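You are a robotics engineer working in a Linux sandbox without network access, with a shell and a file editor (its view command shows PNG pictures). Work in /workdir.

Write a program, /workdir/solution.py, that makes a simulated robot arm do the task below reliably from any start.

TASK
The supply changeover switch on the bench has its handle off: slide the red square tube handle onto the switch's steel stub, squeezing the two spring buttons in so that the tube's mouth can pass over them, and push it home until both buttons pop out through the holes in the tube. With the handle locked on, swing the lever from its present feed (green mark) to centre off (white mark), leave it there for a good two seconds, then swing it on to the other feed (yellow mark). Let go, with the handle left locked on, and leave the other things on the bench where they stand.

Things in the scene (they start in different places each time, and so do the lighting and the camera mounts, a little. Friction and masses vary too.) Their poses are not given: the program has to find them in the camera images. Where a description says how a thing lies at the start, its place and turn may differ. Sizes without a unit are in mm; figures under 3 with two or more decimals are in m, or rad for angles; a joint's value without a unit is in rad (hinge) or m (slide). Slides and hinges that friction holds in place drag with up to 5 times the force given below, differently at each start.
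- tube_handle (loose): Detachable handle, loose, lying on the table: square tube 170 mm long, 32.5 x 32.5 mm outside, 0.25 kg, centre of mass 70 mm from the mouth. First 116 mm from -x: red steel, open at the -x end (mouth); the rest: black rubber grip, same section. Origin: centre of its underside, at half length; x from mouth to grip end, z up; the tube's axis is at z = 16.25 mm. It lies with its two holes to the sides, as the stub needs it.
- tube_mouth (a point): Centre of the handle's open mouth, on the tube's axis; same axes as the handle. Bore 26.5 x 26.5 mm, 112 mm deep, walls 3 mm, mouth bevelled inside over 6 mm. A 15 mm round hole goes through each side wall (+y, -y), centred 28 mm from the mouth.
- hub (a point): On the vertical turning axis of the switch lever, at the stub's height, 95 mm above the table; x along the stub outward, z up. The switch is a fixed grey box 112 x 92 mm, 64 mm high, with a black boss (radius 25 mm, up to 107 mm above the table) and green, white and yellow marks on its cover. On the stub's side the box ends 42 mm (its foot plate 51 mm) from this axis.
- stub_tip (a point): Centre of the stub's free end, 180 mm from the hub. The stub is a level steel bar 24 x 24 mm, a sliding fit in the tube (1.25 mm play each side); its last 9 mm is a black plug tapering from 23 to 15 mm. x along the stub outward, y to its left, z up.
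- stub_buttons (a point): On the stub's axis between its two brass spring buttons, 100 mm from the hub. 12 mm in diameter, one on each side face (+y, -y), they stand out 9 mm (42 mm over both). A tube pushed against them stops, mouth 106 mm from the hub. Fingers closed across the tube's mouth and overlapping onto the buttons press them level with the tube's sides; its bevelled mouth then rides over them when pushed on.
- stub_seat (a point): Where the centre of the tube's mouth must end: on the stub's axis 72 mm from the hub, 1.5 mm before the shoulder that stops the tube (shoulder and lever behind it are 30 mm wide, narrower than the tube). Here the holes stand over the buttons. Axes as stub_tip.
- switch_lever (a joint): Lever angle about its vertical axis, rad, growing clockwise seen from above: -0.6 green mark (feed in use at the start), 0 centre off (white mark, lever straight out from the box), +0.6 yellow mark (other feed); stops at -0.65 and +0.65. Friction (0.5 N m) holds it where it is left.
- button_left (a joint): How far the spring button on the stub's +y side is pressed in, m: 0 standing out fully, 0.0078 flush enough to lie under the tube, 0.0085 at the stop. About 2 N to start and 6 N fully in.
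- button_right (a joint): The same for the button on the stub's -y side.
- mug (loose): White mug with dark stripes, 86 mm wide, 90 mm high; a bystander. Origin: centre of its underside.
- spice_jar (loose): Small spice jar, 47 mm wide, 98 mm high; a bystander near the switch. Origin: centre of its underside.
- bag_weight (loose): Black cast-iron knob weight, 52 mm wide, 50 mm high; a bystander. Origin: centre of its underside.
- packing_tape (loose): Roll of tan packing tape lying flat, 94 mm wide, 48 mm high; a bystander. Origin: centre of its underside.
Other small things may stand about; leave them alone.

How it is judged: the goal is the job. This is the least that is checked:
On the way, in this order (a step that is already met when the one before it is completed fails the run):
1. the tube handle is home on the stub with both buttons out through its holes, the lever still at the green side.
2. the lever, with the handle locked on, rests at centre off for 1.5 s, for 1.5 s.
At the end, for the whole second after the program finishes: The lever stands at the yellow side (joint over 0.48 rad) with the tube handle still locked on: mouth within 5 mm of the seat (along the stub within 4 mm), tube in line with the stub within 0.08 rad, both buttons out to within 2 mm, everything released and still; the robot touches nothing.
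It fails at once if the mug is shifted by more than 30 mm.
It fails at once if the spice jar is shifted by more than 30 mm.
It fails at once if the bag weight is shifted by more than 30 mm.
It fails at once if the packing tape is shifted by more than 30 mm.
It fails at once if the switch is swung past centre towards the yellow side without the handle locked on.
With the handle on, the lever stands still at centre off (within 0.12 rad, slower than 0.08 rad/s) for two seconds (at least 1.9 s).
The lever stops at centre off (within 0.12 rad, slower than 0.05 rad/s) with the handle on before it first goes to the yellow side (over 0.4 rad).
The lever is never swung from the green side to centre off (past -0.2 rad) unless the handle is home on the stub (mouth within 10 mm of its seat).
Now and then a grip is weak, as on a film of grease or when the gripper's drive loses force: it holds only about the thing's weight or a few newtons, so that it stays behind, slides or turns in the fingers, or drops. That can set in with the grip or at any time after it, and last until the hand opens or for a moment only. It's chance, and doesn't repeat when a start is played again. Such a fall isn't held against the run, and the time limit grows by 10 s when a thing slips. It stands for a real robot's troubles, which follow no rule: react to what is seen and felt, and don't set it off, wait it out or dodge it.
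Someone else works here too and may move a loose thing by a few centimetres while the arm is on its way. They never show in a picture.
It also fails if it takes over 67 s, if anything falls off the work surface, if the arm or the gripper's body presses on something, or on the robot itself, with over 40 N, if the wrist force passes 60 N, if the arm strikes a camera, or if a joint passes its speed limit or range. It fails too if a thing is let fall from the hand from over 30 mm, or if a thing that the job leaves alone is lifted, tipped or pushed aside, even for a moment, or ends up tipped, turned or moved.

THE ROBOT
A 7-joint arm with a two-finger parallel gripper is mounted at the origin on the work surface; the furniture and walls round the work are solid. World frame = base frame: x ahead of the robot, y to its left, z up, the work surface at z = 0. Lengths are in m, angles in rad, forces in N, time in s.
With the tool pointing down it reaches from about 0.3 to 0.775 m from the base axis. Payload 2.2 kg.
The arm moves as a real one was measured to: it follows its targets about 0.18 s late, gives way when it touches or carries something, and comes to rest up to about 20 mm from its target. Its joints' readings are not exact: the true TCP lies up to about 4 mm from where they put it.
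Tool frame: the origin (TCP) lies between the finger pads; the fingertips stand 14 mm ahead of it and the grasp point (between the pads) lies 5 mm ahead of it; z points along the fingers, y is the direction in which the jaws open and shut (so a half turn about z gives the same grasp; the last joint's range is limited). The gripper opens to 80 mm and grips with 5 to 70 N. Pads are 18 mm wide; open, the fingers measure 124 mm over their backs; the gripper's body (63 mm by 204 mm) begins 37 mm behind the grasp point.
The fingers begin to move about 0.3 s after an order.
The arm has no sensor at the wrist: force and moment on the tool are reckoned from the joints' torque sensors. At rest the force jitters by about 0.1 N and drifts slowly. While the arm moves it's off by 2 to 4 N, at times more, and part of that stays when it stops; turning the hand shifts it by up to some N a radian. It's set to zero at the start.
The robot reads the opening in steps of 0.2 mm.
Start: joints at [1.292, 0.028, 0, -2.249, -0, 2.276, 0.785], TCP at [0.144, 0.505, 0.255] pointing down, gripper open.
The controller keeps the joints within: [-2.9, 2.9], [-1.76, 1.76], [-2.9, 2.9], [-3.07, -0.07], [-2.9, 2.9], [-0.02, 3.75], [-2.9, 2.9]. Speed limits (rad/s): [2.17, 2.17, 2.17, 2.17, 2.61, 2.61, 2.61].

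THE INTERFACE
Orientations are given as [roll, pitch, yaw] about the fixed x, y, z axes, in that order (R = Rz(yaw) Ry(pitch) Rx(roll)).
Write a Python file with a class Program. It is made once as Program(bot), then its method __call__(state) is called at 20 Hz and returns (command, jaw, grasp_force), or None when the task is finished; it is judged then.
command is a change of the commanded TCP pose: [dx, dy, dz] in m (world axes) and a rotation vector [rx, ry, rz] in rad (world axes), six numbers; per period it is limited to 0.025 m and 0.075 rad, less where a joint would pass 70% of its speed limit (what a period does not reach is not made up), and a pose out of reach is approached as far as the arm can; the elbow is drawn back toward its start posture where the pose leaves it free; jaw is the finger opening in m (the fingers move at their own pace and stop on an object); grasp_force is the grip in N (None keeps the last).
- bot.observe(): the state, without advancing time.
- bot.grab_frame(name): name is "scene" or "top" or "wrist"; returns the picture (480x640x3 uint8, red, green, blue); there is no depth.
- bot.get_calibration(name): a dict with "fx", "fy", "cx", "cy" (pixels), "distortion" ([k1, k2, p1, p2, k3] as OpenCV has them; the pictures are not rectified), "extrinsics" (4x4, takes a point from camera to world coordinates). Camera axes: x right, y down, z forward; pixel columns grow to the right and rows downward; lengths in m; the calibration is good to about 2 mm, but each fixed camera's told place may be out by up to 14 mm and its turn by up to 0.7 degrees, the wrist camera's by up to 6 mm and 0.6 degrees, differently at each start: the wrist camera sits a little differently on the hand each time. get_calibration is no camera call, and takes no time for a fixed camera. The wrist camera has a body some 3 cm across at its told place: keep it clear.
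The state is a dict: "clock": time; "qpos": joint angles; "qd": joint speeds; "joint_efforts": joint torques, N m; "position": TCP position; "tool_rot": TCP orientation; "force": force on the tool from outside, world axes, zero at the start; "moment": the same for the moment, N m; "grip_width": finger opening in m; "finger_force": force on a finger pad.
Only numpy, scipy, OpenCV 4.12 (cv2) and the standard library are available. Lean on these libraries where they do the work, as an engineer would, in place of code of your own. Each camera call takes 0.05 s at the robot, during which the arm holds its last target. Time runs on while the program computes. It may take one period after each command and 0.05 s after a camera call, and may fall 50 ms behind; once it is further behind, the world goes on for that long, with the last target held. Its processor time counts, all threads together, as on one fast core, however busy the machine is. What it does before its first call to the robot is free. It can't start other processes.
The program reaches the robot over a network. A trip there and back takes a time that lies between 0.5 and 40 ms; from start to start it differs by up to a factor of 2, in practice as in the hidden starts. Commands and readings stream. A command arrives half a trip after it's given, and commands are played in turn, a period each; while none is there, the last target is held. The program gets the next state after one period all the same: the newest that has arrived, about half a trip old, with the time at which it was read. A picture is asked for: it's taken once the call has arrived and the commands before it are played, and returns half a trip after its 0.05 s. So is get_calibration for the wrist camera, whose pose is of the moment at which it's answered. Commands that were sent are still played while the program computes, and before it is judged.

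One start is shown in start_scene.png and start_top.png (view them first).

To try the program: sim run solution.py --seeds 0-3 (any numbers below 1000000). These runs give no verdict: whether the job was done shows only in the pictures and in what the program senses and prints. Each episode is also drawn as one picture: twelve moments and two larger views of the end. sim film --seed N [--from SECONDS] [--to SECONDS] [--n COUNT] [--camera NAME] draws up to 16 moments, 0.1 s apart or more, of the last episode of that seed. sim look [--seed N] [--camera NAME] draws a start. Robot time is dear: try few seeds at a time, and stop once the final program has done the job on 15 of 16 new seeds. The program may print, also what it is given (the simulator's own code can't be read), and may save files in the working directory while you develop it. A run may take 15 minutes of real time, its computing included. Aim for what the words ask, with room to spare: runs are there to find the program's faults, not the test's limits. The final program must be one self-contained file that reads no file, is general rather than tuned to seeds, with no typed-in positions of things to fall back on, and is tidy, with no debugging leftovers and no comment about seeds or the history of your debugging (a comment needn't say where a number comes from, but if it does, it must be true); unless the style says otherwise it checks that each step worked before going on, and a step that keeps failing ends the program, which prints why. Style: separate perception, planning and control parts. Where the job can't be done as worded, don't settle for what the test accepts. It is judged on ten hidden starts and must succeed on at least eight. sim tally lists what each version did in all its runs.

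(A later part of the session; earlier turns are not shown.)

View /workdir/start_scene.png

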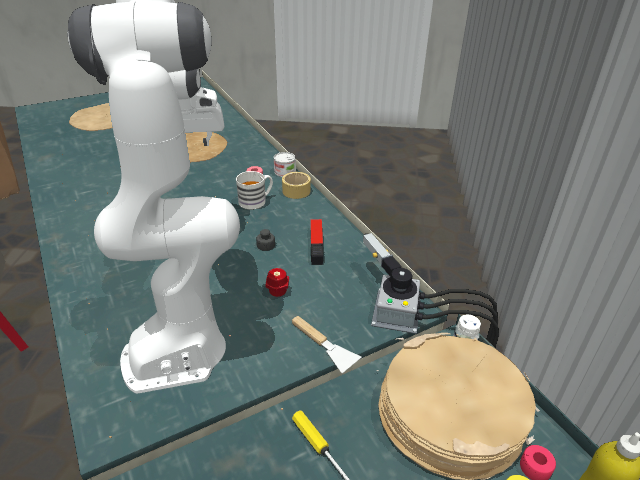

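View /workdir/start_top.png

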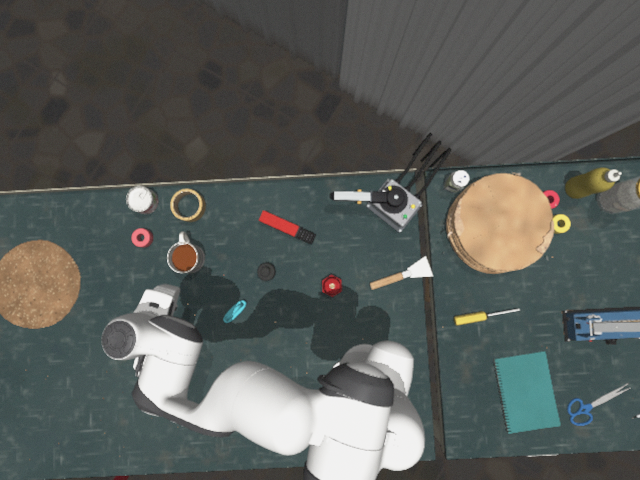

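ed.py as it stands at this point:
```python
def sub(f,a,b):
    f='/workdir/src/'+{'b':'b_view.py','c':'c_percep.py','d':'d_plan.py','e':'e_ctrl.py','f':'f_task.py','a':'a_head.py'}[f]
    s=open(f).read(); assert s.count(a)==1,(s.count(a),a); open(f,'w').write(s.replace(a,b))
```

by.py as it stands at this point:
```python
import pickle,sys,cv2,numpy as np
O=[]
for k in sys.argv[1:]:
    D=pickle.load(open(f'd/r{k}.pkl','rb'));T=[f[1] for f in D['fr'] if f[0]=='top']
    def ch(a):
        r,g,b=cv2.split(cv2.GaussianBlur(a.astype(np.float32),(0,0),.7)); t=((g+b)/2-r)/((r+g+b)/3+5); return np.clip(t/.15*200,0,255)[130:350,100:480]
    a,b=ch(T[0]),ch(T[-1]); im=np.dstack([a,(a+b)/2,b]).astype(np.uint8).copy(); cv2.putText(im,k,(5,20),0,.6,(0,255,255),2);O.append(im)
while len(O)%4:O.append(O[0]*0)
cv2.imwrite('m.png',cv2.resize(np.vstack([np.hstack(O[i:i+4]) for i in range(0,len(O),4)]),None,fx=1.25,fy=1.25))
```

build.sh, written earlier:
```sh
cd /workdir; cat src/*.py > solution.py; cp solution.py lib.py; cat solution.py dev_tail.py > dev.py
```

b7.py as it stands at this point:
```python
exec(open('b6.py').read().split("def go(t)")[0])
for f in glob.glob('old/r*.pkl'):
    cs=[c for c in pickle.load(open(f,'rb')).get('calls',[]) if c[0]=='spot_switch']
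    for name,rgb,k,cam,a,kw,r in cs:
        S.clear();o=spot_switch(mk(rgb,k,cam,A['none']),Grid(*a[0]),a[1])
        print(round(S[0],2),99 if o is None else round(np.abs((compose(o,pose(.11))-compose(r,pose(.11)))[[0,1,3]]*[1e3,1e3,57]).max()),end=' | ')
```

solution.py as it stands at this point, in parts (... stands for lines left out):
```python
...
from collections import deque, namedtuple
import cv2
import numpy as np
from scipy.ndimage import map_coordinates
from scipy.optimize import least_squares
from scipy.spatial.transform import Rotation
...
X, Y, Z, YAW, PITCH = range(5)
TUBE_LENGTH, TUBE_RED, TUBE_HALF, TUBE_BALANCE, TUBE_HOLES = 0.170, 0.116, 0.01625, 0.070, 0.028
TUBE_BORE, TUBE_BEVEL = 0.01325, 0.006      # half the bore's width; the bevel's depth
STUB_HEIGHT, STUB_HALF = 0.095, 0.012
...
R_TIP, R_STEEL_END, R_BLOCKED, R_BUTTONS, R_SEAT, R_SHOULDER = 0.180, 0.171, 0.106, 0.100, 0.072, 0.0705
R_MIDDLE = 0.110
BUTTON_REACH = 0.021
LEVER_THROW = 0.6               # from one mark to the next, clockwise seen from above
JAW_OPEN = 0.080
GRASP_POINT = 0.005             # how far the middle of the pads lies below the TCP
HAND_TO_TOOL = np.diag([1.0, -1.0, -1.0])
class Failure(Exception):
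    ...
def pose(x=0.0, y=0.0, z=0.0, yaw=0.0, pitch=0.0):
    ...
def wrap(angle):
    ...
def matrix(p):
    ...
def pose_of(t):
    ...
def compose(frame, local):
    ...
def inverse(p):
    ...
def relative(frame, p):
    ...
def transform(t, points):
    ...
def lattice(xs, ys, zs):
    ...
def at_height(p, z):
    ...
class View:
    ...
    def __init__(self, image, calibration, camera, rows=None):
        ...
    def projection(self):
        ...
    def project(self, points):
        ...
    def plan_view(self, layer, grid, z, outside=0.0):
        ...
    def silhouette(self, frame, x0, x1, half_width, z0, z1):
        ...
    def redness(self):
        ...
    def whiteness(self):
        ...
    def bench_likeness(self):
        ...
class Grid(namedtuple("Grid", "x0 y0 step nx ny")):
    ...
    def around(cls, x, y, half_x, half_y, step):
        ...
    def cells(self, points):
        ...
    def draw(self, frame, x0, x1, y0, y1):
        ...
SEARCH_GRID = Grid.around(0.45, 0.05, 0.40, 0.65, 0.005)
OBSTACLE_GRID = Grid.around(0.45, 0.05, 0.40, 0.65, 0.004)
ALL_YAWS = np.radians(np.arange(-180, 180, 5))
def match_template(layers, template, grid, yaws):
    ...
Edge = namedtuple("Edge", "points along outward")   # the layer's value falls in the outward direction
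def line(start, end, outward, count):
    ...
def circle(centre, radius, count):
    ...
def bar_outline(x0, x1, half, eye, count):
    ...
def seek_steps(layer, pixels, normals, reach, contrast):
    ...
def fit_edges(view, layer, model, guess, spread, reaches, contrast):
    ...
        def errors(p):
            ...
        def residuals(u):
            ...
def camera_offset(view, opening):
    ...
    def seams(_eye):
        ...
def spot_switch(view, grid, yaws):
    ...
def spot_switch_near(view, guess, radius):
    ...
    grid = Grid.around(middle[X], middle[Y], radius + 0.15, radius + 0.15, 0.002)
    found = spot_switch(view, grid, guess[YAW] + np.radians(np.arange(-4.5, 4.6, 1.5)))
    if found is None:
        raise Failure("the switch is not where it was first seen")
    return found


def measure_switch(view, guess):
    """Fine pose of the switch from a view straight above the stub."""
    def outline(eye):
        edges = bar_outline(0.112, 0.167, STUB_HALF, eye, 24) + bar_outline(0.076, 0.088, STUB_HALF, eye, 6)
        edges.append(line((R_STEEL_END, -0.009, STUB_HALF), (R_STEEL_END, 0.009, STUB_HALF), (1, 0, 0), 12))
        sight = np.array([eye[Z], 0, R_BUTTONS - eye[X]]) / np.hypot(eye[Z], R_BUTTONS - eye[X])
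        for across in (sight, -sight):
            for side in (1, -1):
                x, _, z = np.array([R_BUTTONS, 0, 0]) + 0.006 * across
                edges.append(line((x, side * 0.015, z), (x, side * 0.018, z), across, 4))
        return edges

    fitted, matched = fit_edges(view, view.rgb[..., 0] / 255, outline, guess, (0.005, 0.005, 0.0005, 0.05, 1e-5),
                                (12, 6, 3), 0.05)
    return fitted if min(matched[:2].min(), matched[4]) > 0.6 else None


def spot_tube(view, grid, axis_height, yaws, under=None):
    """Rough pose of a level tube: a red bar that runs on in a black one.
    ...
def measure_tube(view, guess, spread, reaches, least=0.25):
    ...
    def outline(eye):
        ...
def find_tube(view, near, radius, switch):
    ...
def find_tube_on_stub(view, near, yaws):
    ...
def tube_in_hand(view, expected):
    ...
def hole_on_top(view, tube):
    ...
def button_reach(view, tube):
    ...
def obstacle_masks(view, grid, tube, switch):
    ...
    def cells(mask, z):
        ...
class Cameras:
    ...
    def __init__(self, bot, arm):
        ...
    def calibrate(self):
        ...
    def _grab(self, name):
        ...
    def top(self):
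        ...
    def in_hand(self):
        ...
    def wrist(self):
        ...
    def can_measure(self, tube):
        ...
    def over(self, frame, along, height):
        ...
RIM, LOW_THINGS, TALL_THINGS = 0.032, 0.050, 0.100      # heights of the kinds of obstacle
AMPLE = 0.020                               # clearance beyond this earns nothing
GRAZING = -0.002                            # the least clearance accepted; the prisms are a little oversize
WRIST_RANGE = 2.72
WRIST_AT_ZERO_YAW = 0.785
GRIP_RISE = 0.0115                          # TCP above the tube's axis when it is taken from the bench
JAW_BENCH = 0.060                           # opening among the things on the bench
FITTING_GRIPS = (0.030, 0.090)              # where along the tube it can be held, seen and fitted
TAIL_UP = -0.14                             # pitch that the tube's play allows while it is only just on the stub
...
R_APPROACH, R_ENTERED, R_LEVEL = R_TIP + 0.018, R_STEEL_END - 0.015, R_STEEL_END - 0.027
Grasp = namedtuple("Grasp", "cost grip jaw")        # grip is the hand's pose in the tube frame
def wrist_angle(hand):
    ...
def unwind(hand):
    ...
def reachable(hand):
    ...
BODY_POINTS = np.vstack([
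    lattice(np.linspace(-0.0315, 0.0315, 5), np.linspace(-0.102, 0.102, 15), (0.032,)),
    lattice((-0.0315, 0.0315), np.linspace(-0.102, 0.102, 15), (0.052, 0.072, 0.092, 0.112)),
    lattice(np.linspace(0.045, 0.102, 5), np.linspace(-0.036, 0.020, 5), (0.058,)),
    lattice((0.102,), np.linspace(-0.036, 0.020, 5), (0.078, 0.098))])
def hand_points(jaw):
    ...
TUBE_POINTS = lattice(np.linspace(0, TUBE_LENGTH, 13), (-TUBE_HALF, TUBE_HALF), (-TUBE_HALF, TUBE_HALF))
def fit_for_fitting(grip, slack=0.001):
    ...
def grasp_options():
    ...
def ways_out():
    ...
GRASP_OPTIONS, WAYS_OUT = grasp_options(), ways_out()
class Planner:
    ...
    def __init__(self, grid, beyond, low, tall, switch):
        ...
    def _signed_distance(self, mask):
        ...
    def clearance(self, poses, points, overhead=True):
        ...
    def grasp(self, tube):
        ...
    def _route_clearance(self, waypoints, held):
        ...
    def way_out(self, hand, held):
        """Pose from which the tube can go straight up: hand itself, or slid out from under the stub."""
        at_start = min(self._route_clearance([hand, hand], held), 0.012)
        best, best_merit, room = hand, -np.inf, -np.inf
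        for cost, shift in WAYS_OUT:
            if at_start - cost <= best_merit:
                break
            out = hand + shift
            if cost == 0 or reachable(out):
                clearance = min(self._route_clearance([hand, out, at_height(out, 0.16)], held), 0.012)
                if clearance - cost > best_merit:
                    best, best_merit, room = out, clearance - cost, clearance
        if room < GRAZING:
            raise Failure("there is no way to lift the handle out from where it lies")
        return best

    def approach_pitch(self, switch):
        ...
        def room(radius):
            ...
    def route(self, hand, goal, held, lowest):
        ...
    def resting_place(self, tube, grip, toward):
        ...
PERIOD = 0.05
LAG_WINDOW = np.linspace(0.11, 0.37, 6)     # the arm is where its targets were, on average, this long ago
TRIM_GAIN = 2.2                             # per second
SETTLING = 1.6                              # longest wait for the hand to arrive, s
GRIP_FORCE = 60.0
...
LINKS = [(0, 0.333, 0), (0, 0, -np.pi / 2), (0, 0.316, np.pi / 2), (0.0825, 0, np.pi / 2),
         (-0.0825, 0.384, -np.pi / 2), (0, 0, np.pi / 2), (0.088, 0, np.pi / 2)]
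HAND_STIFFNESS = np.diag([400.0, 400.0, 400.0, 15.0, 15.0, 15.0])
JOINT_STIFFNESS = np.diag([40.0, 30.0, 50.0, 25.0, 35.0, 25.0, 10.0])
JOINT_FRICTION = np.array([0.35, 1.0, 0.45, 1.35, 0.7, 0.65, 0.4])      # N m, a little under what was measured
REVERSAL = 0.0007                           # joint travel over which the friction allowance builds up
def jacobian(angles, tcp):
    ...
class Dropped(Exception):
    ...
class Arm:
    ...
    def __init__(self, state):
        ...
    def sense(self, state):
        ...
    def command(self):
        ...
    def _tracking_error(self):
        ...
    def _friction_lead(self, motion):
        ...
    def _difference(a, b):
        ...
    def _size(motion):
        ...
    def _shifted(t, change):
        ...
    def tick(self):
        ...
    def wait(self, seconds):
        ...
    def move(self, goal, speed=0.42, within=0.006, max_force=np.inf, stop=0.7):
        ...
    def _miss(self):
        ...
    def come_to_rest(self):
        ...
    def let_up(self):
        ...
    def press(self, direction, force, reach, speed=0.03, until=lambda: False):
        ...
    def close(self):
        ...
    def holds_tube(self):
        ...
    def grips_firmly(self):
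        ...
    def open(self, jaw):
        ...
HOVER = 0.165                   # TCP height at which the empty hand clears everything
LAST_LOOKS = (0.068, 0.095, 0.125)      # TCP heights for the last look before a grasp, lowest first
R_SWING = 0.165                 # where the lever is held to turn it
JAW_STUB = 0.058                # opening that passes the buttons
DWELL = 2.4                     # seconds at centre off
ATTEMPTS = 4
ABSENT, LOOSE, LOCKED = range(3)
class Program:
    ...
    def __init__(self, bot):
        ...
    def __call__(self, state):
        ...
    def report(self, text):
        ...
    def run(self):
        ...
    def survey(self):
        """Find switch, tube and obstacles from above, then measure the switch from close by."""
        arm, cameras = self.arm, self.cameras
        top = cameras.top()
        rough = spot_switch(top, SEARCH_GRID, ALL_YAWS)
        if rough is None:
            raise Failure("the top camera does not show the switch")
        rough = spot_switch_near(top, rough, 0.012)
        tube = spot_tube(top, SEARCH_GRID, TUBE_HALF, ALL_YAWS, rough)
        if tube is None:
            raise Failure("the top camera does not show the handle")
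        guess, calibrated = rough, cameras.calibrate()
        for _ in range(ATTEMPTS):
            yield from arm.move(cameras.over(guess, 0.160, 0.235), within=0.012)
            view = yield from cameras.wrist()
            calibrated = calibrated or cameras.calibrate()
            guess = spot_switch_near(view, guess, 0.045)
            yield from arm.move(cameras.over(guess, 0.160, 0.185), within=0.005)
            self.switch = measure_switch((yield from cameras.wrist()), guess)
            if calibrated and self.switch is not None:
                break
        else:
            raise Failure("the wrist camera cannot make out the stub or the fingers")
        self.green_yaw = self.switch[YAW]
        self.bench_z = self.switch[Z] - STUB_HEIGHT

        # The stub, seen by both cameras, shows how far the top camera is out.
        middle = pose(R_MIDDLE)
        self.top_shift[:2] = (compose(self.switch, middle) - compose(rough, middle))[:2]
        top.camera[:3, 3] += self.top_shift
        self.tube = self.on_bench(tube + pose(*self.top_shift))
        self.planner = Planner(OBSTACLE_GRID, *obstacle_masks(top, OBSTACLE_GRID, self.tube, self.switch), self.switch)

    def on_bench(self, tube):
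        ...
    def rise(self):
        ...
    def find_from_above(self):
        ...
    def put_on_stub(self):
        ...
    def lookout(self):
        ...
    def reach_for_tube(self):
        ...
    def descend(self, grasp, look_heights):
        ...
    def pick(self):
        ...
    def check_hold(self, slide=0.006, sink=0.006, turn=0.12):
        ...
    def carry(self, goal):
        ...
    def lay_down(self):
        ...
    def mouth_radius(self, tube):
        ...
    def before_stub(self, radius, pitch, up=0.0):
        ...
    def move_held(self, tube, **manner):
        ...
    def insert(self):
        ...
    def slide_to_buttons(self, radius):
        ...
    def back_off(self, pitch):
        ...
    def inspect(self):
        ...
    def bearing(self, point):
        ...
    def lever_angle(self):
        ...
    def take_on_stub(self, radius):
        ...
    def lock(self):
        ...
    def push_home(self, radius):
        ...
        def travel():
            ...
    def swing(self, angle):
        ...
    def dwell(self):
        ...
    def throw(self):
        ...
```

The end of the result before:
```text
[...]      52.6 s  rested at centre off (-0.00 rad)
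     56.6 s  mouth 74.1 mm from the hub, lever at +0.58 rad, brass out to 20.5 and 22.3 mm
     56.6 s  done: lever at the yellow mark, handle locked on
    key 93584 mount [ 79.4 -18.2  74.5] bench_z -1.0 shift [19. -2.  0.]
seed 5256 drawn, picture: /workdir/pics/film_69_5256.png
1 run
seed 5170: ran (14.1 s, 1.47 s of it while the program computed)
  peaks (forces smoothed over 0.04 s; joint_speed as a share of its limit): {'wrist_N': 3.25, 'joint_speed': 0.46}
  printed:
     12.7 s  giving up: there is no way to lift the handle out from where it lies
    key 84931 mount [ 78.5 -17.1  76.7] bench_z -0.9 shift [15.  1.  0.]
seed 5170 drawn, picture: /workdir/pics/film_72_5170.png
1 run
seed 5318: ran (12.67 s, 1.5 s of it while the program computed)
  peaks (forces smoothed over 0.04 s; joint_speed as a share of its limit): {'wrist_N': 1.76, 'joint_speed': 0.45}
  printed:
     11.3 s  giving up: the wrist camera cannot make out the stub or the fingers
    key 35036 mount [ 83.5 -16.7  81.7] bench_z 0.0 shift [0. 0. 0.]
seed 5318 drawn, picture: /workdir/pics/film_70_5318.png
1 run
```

```bash
cd /workdir && python3 - <<'E'
from ed import sub
sub('c','''    fitted, matched = fit_edges(view, view.rgb[..., 0] / 255, outline, guess, (0.005, 0.005, 0.0005, 0.05, 1e-5),
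                                (12, 6, 3), 0.05)''','''    metal = view.rgb[..., :2].min(axis=2) / 255     # steel and brass are light in this, bench and red paint dark
    fitted, matched = fit_edges(view, metal, outline, guess, (0.005, 0.005, 0.0005, 0.05, 1e-5), (12, 6, 3), 0.05)''')
E
sh build.sh; cat > c7.py <<'E'
from lib import *
import lib,pickle,glob
np.set_printoptions(precision=2,suppress=True,linewidth=200)
ims=[]
for f in glob.glob('d/r*.pkl')+glob.glob('old/r*.pkl'):
    for name,rgb,k,cam,a,kw,r in pickle.load(open(f,'rb')).get('calls',[]):
        if name!='measure_switch': continue
        v=View.__new__(View);v.k=k;v.camera=cam;v.rgb=rgb.astype(np.float32);o=measure_switch(v,*a)
        print(f,o if o is None or r is None else (o-r)*1e3)
        if '35036' in f and not ims: ims.append(cv2.resize(rgb[...,::-1],(640,440)))
np.set_printoptions(precision=3)
D=pickle.load(open('d/r84931.pkl','rb'));l=D['log'][-1];sw,held,hand=l['switch'],l['held'],l['ref']
name,rgb,k,cam,a,kw,r=D['calls'][0]
v=View.__new__(View);v.k=k;v.camera=cam.copy();v.rgb=rgb.astype(np.float32);v.camera[:3,3]+=[.015,.001,0]
t0=[l['tube'] for l in D['log'] if l['tube'] is not None][0];M=obstacle_masks(v,OBSTACLE_GRID,t0,sw);P=Planner(OBSTACLE_GRID,*M,sw)
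print(t0,l['tube'],hand,held,inverse(held));g=P.grasp(l['tube']);print(g,compose(l['tube'],g.grip),P.clearance([compose(l['tube'],g.grip)],hand_points(g.jaw)))
al=P.prisms
for p in al: P.prisms=[p];print(p[1:],P.clearance([hand],hand_points(.0325)),P.clearance([compose(hand,held)],TUBE_POINTS,False),P._route_clearance([hand,at_height(hand,.16)],held))
im=np.dstack([m*255 for m in M]).astype(np.uint8)
im[OBSTACLE_GRID.draw(compose(hand,held),0,.17,-.016,.016)>.5]=(255,0,255);im[OBSTACLE_GRID.draw(sw,-.05,.18,-.012,.012)>.5]=(255,255,0)
for c in OBSTACLE_GRID.cells(transform(matrix(hand),hand_points(.032))): im[int(round(c[1])),int(round(c[0]))]=255
ims.append(cv2.resize(np.rot90(im[130:320,40:150])[:,::-1].copy(),(760,440),interpolation=0));cv2.imwrite('m.png',np.hstack(ims))
E
python3 c7.py
```

View /workdir/m.png

```text
d/r82593.pkl [-0.    0.01 -0.03 -0.03  0.  ]
d/r11788.pkl [ 0.02  0.01 -0.1   0.17  0.  ]
d/r35036.pkl [0.42 0.04 0.09 1.62 0.  ]
d/r35036.pkl [0.42 0.05 0.09 1.62 0.  ]
d/r35036.pkl [0.42 0.05 0.09 1.62 0.  ]
d/r35036.pkl [0.42 0.05 0.09 1.62 0.  ]
d/r44226.pkl [ 0.05 -0.01  0.04  0.65  0.  ]
d/r33602.pkl [ 0.    0.02 -0.08  0.02  0.  ]
d/r93584.pkl [-0.04 -0.01  0.04 -0.41 -0.  ]
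d/r84931.pkl [-0.02 -0.01  0.06 -0.18 -0.  ]
d/r82590.pkl [ 0.01  0.   -0.01  0.09  0.  ]
d/r44238.pkl [ 0.08 -0.01  0.02  1.05  0.  ]
d/r72352.pkl [ 0.05 -0.    0.01  0.42 -0.  ]
d/r33578.pkl [-0.    0.02 -0.09 -0.03  0.  ]
d/r72288.pkl [ 0.03  0.   -0.04  0.34 -0.  ]
old/r6316.pkl [-0.02 -0.    0.01 -0.14 -0.  ]
old/r87551.pkl [ 0.1  -0.   -0.09  1.04  0.  ]
old/r99123.pkl [ 0.01  0.02 -0.1   0.03  0.  ]
old/r7836.pkl [ 0.04  0.02 -0.08  0.35  0.  ]
old/r18435.pkl [-0.   -0.    0.01 -0.02  0.  ]
old/r6789.pkl [ 0.   -0.    0.    0.01  0.  ]
old/r34251.pkl [ 0.01  0.   -0.02  0.13  0.  ]
old/r11235.pkl [-0.04  0.01  0.03 -0.45  0.  ]
[ 0.501  0.277  0.015 -2.356  0.   ] [ 0.503  0.281  0.015 -2.389  0.   ] [0.452 0.233 0.043 3.894 0.   ] [-0.069  0.    -0.01  -0.009  0.002] [ 0.069  0.     0.01   0.009 -0.002]
Grasp(cost=np.float64(0.001999999999999999), grip=array([0.09 , 0.   , 0.011, 0.   , 0.   ]), jaw=0.06) [ 0.437  0.22   0.027 -2.389 -0.   ] -0.001966795651242137
(-1, 0.032) 0.02 0.02 0.02
(-1, 0.05) 0.02 0.02 0.02
(-1, 0.1) -0.0029777854215353727 0.02 -0.0029777854215353727
(-1, 0.068) 0.02 0.02 0.02
(-1, 0.111) 0.02 0.02 0.02
(0.083, 0.107) 0.013728942722082138 0.02 0.013728942722082138
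```

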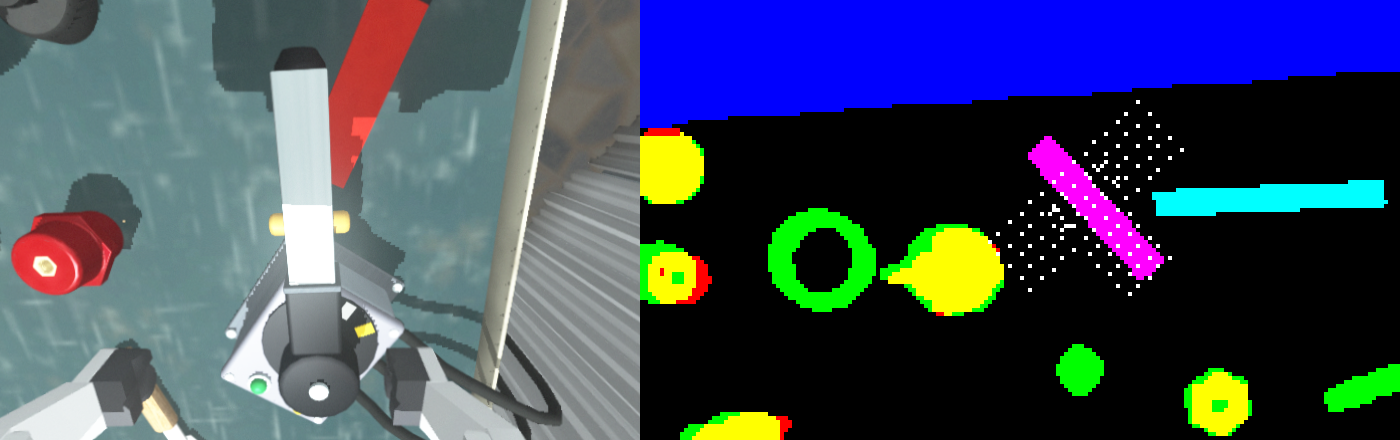

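```bash
cd /workdir && python3 - <<'E'
from ed import sub
sub('d','if room < GRAZING:\n            raise Failure("there is no way','if room < min(at_start, 0.0) + GRAZING:\n            raise Failure("there is no way')
E
sh build.sh; for s in 5170 5318 5262 5211; do sim run dev.py --seeds $s > o$s.txt 2>&1 & done; wait; cat o5170.txt o5318.txt o5262.txt o5211.txt; python3 by.py 93584 $(grep -ohP 'key \K\d+' o5170.txt o5318.txt o5262.txt)
```

View /workdir/m.png

```text
seed 5170: ran (42.15 s, 1.59 s of it while the program computed)
  peaks (forces smoothed over 0.04 s; joint_speed as a share of its limit): {'wrist_N': 10.77, 'joint_speed': 0.48}
  printed:
     29.1 s  mouth 72.8 mm from the hub, lever at -0.61 rad, brass out to 20.8 and 22.0 mm
     36.6 s  rested at centre off (-0.00 rad)
     40.7 s  mouth 74.7 mm from the hub, lever at +0.58 rad, brass out to 20.8 and 22.0 mm
     40.7 s  done: lever at the yellow mark, handle locked on
    key 84972 mount [ 78.5 -17.1  76.7] bench_z -0.9 shift [15.  1.  0.]
seed 5170 drawn, picture: /workdir/pics/film_73_5170.png
1 run
seed 5318: ran (47.89 s, 1.85 s of it while the program computed)
  peaks (forces smoothed over 0.04 s; joint_speed as a share of its limit): {'wrist_N': 10.39, 'joint_speed': 0.45}
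  printed:
     11.0 s  laying the handle down to take a better hold of it
     34.6 s  mouth 72.3 mm from the hub, lever at -0.61 rad, brass out to 21.0 and 21.8 mm
     42.3 s  rested at centre off (-0.00 rad)
     46.4 s  mouth 74.0 mm from the hub, lever at +0.58 rad, brass out to 20.5 and 22.3 mm
     46.4 s  done: lever at the yellow mark, handle locked on
    key 35036 mount [ 83.5 -16.7  81.7] bench_z -0.8 shift [  8. -10.   0.]
seed 5318 drawn, picture: /workdir/pics/film_75_5318.png
1 run
seed 5262: ran (50.86 s, 2.01 s of it while the program computed)
  peaks (forces smoothed over 0.04 s; joint_speed as a share of its limit): {'wrist_N': 9.9, 'joint_speed': 0.69}; upsets: ['tube_handle was moved 24 mm at 1.9 s']
  printed:
     11.8 s  laying the handle down to take a better hold of it
     37.5 s  mouth 72.5 mm from the hub, lever at -0.61 rad, brass out to 21.3 and 21.3 mm
     45.2 s  rested at centre off (-0.00 rad)
     49.3 s  mouth 74.0 mm from the hub, lever at +0.59 rad, brass out to 20.8 and 22.0 mm
     49.3 s  done: lever at the yellow mark, handle locked on
    key 21205 mount [ 82.1 -18.1  81. ] bench_z -1.1 shift [-12.  -2.   0.]
seed 5262 drawn, picture: /workdir/pics/film_74_5262.png
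1 run
seed 5211: ran (50.42 s, 2.08 s of it while the program computed)
  peaks (forces smoothed over 0.04 s; joint_speed as a share of its limit): {'wrist_N': 11.15, 'joint_speed': 0.45}; upsets: ['tube_handle was moved 24 mm at 2.5 s']
  printed:
     11.3 s  laying the handle down to take a better hold of it
     21.1 s  the fingers have no good hold of the handle
     37.5 s  mouth 72.2 mm from the hub, lever at -0.61 rad, brass out to 20.8 and 21.8 mm
     44.8 s  rested at centre off (-0.00 rad)
     48.9 s  mouth 73.6 mm from the hub, lever at +0.59 rad, brass out to 20.8 and 22.0 mm
     48.9 s  done: lever at the yellow mark, handle locked on
    key 2405 mount [ 80.2 -17.5  76.7] bench_z -1.4 shift [ 7. -3.  0.]
seed 5211 drawn, picture: /workdir/pics/film_76_5211.png
1 run
```

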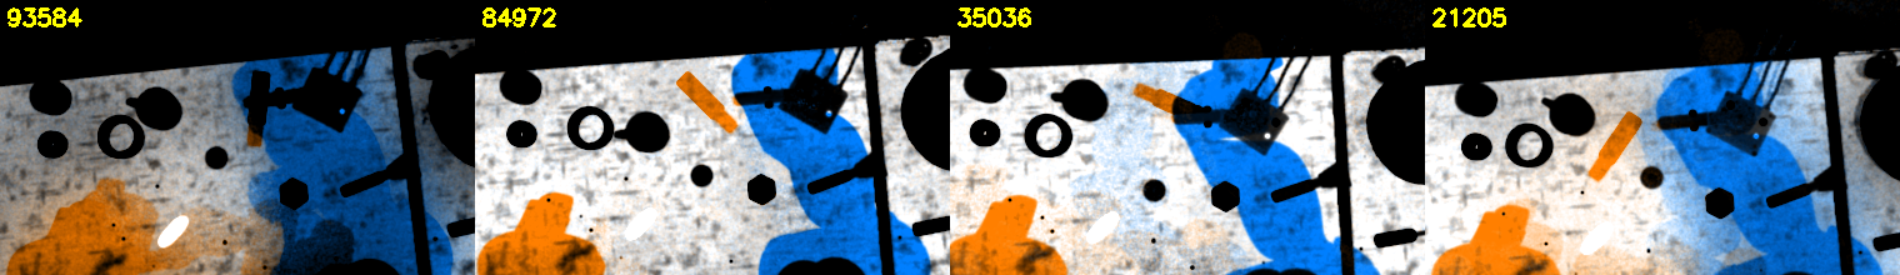

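```bash
cd /workdir && awk 'length>120' solution.py; python3 -m pyflakes solution.py; md5sum solution.py; for s in 4000 4001 4002 4003 4004 4005 4006 4007; do sim run solution.py --seeds $s > o$s.txt 2>&1 & done; wait; cat o400[0-7].txt | grep -v '^1 run'
```

```text
18a53e0c4d8b154a330e0257cfe8a018  solution.py
seed 4000: ran (35.4 s, 1.43 s of it while the program computed)
  peaks (forces smoothed over 0.04 s; joint_speed as a share of its limit): {'wrist_N': 11.05, 'joint_speed': 0.45}; upsets: ['tube_handle was moved 28 mm at 6.1 s']
  printed:
     22.8 s  mouth 72.4 mm from the hub, lever at -0.61 rad, brass out to 21.0 and 21.5 mm
     30.0 s  rested at centre off (-0.00 rad)
     34.1 s  mouth 72.8 mm from the hub, lever at +0.58 rad, brass out to 20.8 and 22.3 mm
     34.1 s  done: lever at the yellow mark, handle locked on
seed 4000 drawn, picture: /workdir/pics/film_79_4000.png
seed 4001: ran (36.61 s, 1.42 s of it while the program computed)
  peaks (forces smoothed over 0.04 s; joint_speed as a share of its limit): {'wrist_N': 10.06, 'joint_speed': 0.41}
  printed:
     24.1 s  mouth 72.2 mm from the hub, lever at -0.61 rad, brass out to 21.5 and 21.5 mm
     31.3 s  rested at centre off (-0.00 rad)
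     35.3 s  mouth 74.1 mm from the hub, lever at +0.59 rad, brass out to 20.5 and 22.0 mm
     35.3 s  done: lever at the yellow mark, handle locked on
seed 4001 drawn, picture: /workdir/pics/film_84_4001.png
seed 4002: ran (38.31 s, 1.49 s of it while the program computed)
  peaks (forces smoothed over 0.04 s; joint_speed as a share of its limit): {'wrist_N': 10.78, 'joint_speed': 0.42}; upsets: ['tube_handle was moved 17 mm at 2.0 s']
  printed:
     25.6 s  mouth 72.6 mm from the hub, lever at -0.61 rad, brass out to 21.0 and 21.8 mm
     32.9 s  rested at centre off (-0.00 rad)
     36.9 s  mouth 73.8 mm from the hub, lever at +0.59 rad, brass out to 20.5 and 22.3 mm
     36.9 s  done: lever at the yellow mark, handle locked on
seed 4002 drawn, picture: /workdir/pics/film_77_4002.png
seed 4003: ran (37.69 s, 1.48 s of it while the program computed)
  peaks (forces smoothed over 0.04 s; joint_speed as a share of its limit): {'wrist_N': 10.65, 'joint_speed': 0.41}
  printed:
     24.7 s  mouth 72.8 mm from the hub, lever at -0.61 rad, brass out to 21.0 and 21.8 mm
     32.3 s  rested at centre off (-0.00 rad)
     36.4 s  mouth 74.2 mm from the hub, lever at +0.59 rad, brass out to 21.0 and 21.8 mm
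     36.4 s  done: lever at the yellow mark, handle locked on
seed 4003 drawn, picture: /workdir/pics/film_78_4003.png
seed 4004: ran (37.35 s, 1.33 s of it while the program computed)
  peaks (forces smoothed over 0.04 s; joint_speed as a share of its limit): {'wrist_N': 11.53, 'joint_speed': 0.39}; upsets: ['tube_handle was moved 32 mm at 5.4 s']
  printed:
     24.7 s  mouth 72.3 mm from the hub, lever at -0.61 rad, brass out to 21.5 and 21.0 mm
     32.0 s  rested at centre off (+0.00 rad)
     36.0 s  mouth 73.7 mm from the hub, lever at +0.59 rad, brass out to 20.3 and 22.3 mm
     36.0 s  done: lever at the yellow mark, handle locked on
seed 4004 drawn, picture: /workdir/pics/film_80_4004.png
seed 4005: ran (35.93 s, 1.44 s of it while the program computed)
  peaks (forces smoothed over 0.04 s; joint_speed as a share of its limit): {'wrist_N': 10.38, 'joint_speed': 0.63}
  printed:
     23.4 s  mouth 72.7 mm from the hub, lever at -0.60 rad, brass out to 21.3 and 21.5 mm
     30.6 s  rested at centre off (-0.00 rad)
     34.6 s  mouth 73.3 mm from the hub, lever at +0.59 rad, brass out to 20.5 and 22.3 mm
     34.6 s  done: lever at the yellow mark, handle locked on
seed 4005 drawn, picture: /workdir/pics/film_83_4005.png
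seed 4006: ran (38.1 s, 1.43 s of it while the program computed)
  peaks (forces smoothed over 0.04 s; joint_speed as a share of its limit): {'wrist_N': 11.34, 'joint_speed': 0.6}
  printed:
     20.6 s  the grip on the mouth gave way
     25.5 s  mouth 72.3 mm from the hub, lever at -0.60 rad, brass out to 21.5 and 21.0 mm
     32.7 s  rested at centre off (-0.00 rad)
     36.8 s  mouth 73.2 mm from the hub, lever at +0.59 rad, brass out to 20.5 and 22.3 mm
     36.8 s  done: lever at the yellow mark, handle locked on
seed 4006 drawn, picture: /workdir/pics/film_82_4006.png
seed 4007: ran (54.18 s, 1.43 s of it while the program computed)
  peaks (forces smoothed over 0.04 s; joint_speed as a share of its limit): {'wrist_N': 11.6, 'joint_speed': 0.46}; upsets: ['tube_handle was moved 26 mm at 2.4 s']
  printed:
     26.6 s  the grip on the mouth gave way
     29.5 s  mouth 123.6 mm from the hub, lever at -0.61 rad, brass out to 0.0 and 0.0 mm
     36.8 s  the grip on the mouth gave way
     41.5 s  mouth 72.5 mm from the hub, lever at -0.61 rad, brass out to 21.3 and 21.5 mm
     48.8 s  rested at centre off (-0.00 rad)
     52.9 s  mouth 73.5 mm from the hub, lever at +0.59 rad, brass out to 20.5 and 22.3 mm
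     52.9 s  done: lever at the yellow mark, handle locked on
seed 4007 drawn, picture: /workdir/pics/film_81_4007.png
```

```bash
cd /workdir && for s in 4008 4009 4010 4011 4012 4013 4014 4015; do sim run solution.py --seeds $s > o$s.txt 2>&1 & done; wait; cat o400[89].txt o401[0-5].txt | grep -v '^1 run'
```

View /workdir/pics/film_81_4007.png

```text
seed 4008: ran (35.08 s, 1.49 s of it while the program computed)
  peaks (forces smoothed over 0.04 s; joint_speed as a share of its limit): {'wrist_N': 9.01, 'joint_speed': 0.43}; upsets: ['tube_handle was moved 23 mm at 5.5 s']
  printed:
     22.5 s  mouth 72.6 mm from the hub, lever at -0.61 rad, brass out to 21.3 and 21.5 mm
     29.8 s  rested at centre off (-0.00 rad)
     33.8 s  mouth 73.3 mm from the hub, lever at +0.58 rad, brass out to 20.5 and 22.3 mm
     33.8 s  done: lever at the yellow mark, handle locked on
seed 4008 drawn, picture: /workdir/pics/film_91_4008.png
seed 4009: ran (42.34 s, 1.43 s of it while the program computed)
  peaks (forces smoothed over 0.04 s; joint_speed as a share of its limit): {'wrist_N': 10.09, 'joint_speed': 0.62}
  printed:
     11.9 s  the fingers have no good hold of the handle
     29.7 s  mouth 72.1 mm from the hub, lever at -0.61 rad, brass out to 21.0 and 21.8 mm
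     37.0 s  rested at centre off (-0.00 rad)
     41.0 s  mouth 73.7 mm from the hub, lever at +0.59 rad, brass out to 20.5 and 22.0 mm
     41.0 s  done: lever at the yellow mark, handle locked on
seed 4009 drawn, picture: /workdir/pics/film_87_4009.png
seed 4010: ran (47.27 s, 1.71 s of it while the program computed)
  peaks (forces smoothed over 0.04 s; joint_speed as a share of its limit): {'wrist_N': 10.2, 'joint_speed': 0.49}; upsets: ['tube_handle was moved 19 mm at 2.4 s']
  printed:
     12.4 s  laying the handle down to take a better hold of it
     34.7 s  mouth 72.8 mm from the hub, lever at -0.61 rad, brass out to 21.3 and 21.5 mm
     42.0 s  rested at centre off (-0.00 rad)
     46.0 s  mouth 73.3 mm from the hub, lever at +0.58 rad, brass out to 20.5 and 22.3 mm
     46.0 s  done: lever at the yellow mark, handle locked on
seed 4010 drawn, picture: /workdir/pics/film_85_4010.png
seed 4011: ran (39.69 s, 1.57 s of it while the program computed)
  peaks (forces smoothed over 0.04 s; joint_speed as a share of its limit): {'wrist_N': 9.92, 'joint_speed': 0.48}; upsets: ['tube_handle was moved 21 mm at 5.9 s']
  printed:
     26.9 s  mouth 72.2 mm from the hub, lever at -0.62 rad, brass out to 20.8 and 22.0 mm
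     34.3 s  rested at centre off (-0.00 rad)
     38.3 s  mouth 73.5 mm from the hub, lever at +0.59 rad, brass out to 20.5 and 22.0 mm
     38.3 s  done: lever at the yellow mark, handle locked on
seed 4011 drawn, picture: /workdir/pics/film_88_4011.png
seed 4012: ran (36.12 s, 1.36 s of it while the program computed)
  peaks (forces smoothed over 0.04 s; joint_speed as a share of its limit): {'wrist_N': 10.91, 'joint_speed': 0.4}
  printed:
     23.4 s  mouth 72.2 mm from the hub, lever at -0.61 rad, brass out to 20.8 and 21.8 mm
     30.7 s  rested at centre off (-0.00 rad)
     34.8 s  mouth 74.0 mm from the hub, lever at +0.59 rad, brass out to 20.3 and 22.0 mm
     34.8 s  done: lever at the yellow mark, handle locked on
seed 4012 drawn, picture: /workdir/pics/film_86_4012.png
seed 4013: ran (49.22 s, 1.47 s of it while the program computed)
  peaks (forces smoothed over 0.04 s; joint_speed as a share of its limit): {'wrist_N': 10.7, 'joint_speed': 0.53}
  printed:
     11.2 s  laying the handle down to take a better hold of it
     36.6 s  mouth 72.7 mm from the hub, lever at -0.60 rad, brass out to 21.5 and 21.0 mm
     43.9 s  rested at centre off (-0.00 rad)
     47.9 s  mouth 73.9 mm from the hub, lever at +0.59 rad, brass out to 20.8 and 22.0 mm
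     47.9 s  done: lever at the yellow mark, handle locked on
seed 4013 drawn, picture: /workdir/pics/film_92_4013.png
seed 4014: ran (40.92 s, 1.22 s of it while the program computed)
  peaks (forces smoothed over 0.04 s; joint_speed as a share of its limit): {'wrist_N': 10.47, 'joint_speed': 0.62}; upsets: ['tube_handle was moved 34 mm at 6.3 s']
  printed:
     11.9 s  the fingers have no good hold of the handle
     28.4 s  mouth 72.2 mm from the hub, lever at -0.61 rad, brass out to 21.0 and 22.0 mm
     35.6 s  rested at centre off (-0.00 rad)
     39.6 s  mouth 74.2 mm from the hub, lever at +0.59 rad, brass out to 20.5 and 22.3 mm
     39.6 s  done: lever at the yellow mark, handle locked on
seed 4014 drawn, picture: /workdir/pics/film_90_4014.png
seed 4015: ran (39.41 s, 1.49 s of it while the program computed)
  peaks (forces smoothed over 0.04 s; joint_speed as a share of its limit): {'wrist_N': 9.4, 'joint_speed': 0.63}
  printed:
     26.8 s  mouth 72.5 mm from the hub, lever at -0.60 rad, brass out to 21.8 and 21.0 mm
     34.1 s  rested at centre off (-0.00 rad)
     38.1 s  mouth 74.0 mm from the hub, lever at +0.59 rad, brass out to 21.0 and 21.5 mm
     38.1 s  done: lever at the yellow mark, handle locked on
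seed 4015 drawn, picture: /workdir/pics/film_89_4015.png
```

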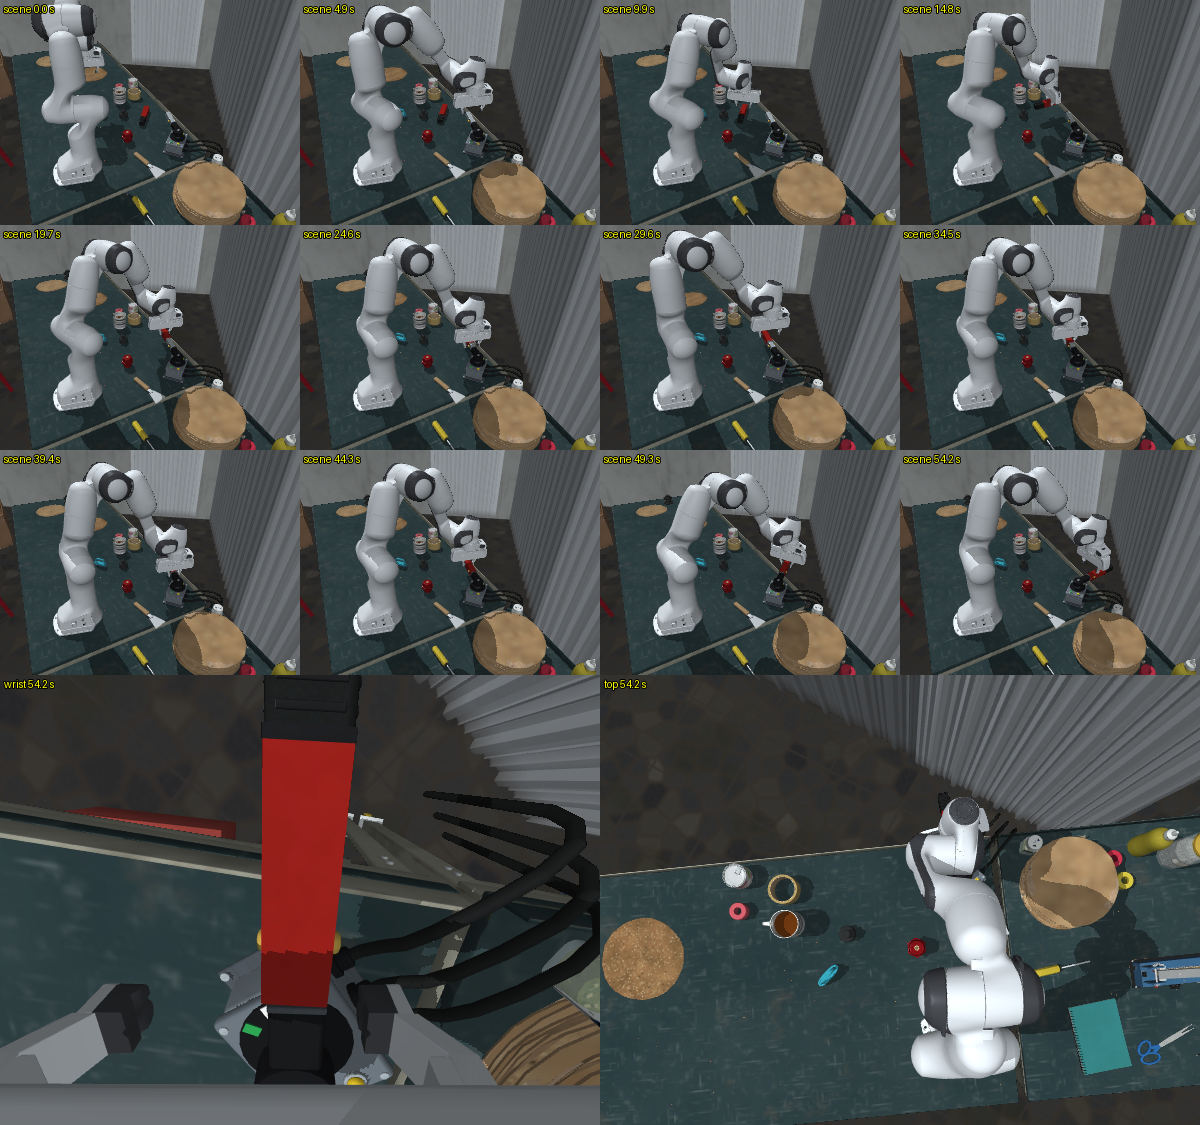

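```bash
cd /workdir && python3 - <<'E'
import cv2,glob,numpy as np
t=[]
for s in range(4000,4016):
    im=cv2.imread(glob.glob(f'pics/film_*_{s}.png')[0])[675:]
    a=cv2.resize(np.hstack([im[130:450,150:450],im[130:450,680:1000]]),None,fx=.8,fy=.8);cv2.putText(a,str(s),(3,16),0,.6,(0,255,255),2);t.append(a)
cv2.imwrite('m.png',np.vstack([np.hstack(t[i:i+4]) for i in range(0,16,4)]))
E
sim tally | tail -25; md5sum solution.py; grep -niE 'seed|debug|open\(.*["'"'"']|pickle|todo' solution.py
```

View /workdir/m.png

```text
versions 1-11: 32 runs
version 12, f2.py: 1 runs, on seeds 4; peak wrist force 19 N, highest fall 0 mm, largest shift of a thing to be left alone 0 mm
version 13, f3.py: 1 runs, on seeds 200; peak wrist force 19 N, highest fall 0 mm, largest shift of a thing to be left alone 0 mm
version 14, solution.py: 8 runs, on seeds 1000-1007; peak wrist force 11 N, highest fall 4 mm, largest shift of a thing to be left alone 0 mm
version 15, dev.py: 4 runs, on seeds 1000,1004,1006-1007; peak wrist force 12 N, highest fall 0 mm, largest shift of a thing to be left alone 0 mm
version 16, dev.py: 3 runs, on seeds 1004,1006-1007; peak wrist force 11 N, highest fall 3 mm, largest shift of a thing to be left alone 0 mm
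version 17, solution.py: 8 runs, on seeds 2000-2007; peak wrist force 12 N, highest fall 6 mm, largest shift of a thing to be left alone 0 mm
version 18, dev.py: 1 runs, on seeds 2006; peak wrist force 0 N, highest fall 0 mm, largest shift of a thing to be left alone 0 mm
version 19, solution.py: 9 runs, on seeds 2006,3000-3007; peak wrist force 60 N, highest fall 1 mm, largest shift of a thing to be left alone 0 mm
version 20, dev.py: 1 runs, on seeds 3003; peak wrist force 60 N, highest fall 0 mm, largest shift of a thing to be left alone 0 mm
version 21, dev.py: 4 runs, on seeds 3003,5170,5256,5318; peak wrist force 11 N, highest fall 0 mm, largest shift of a thing to be left alone 0 mm
version 22, dev.py: 4 runs, on seeds 5170,5211,5262,5318; peak wrist force 11 N, highest fall 2 mm, largest shift of a thing to be left alone 0 mm
version 23, solution.py as it stands: 16 runs, on seeds 4000-4015; peak wrist force 12 N, highest fall 7 mm, largest shift of a thing to be left alone 0 mm
18a53e0c4d8b154a330e0257cfe8a018  solution.py
```

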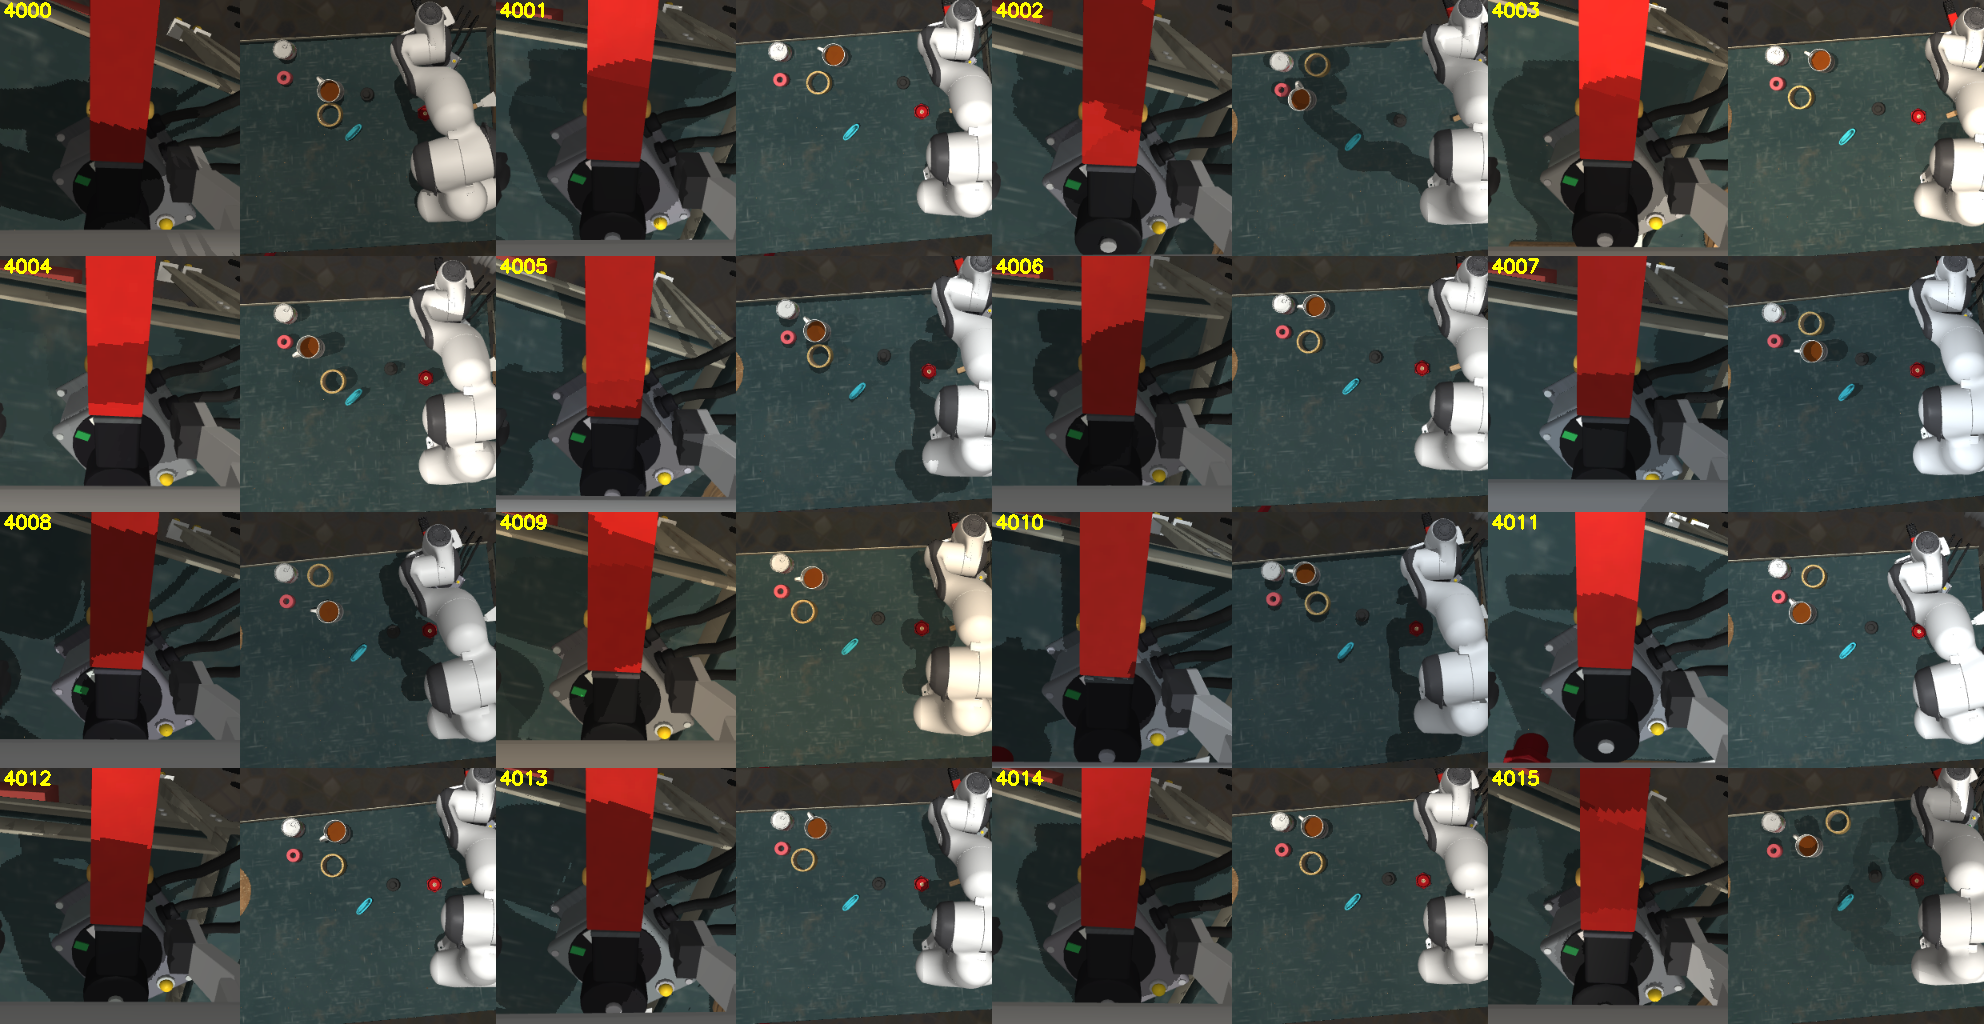

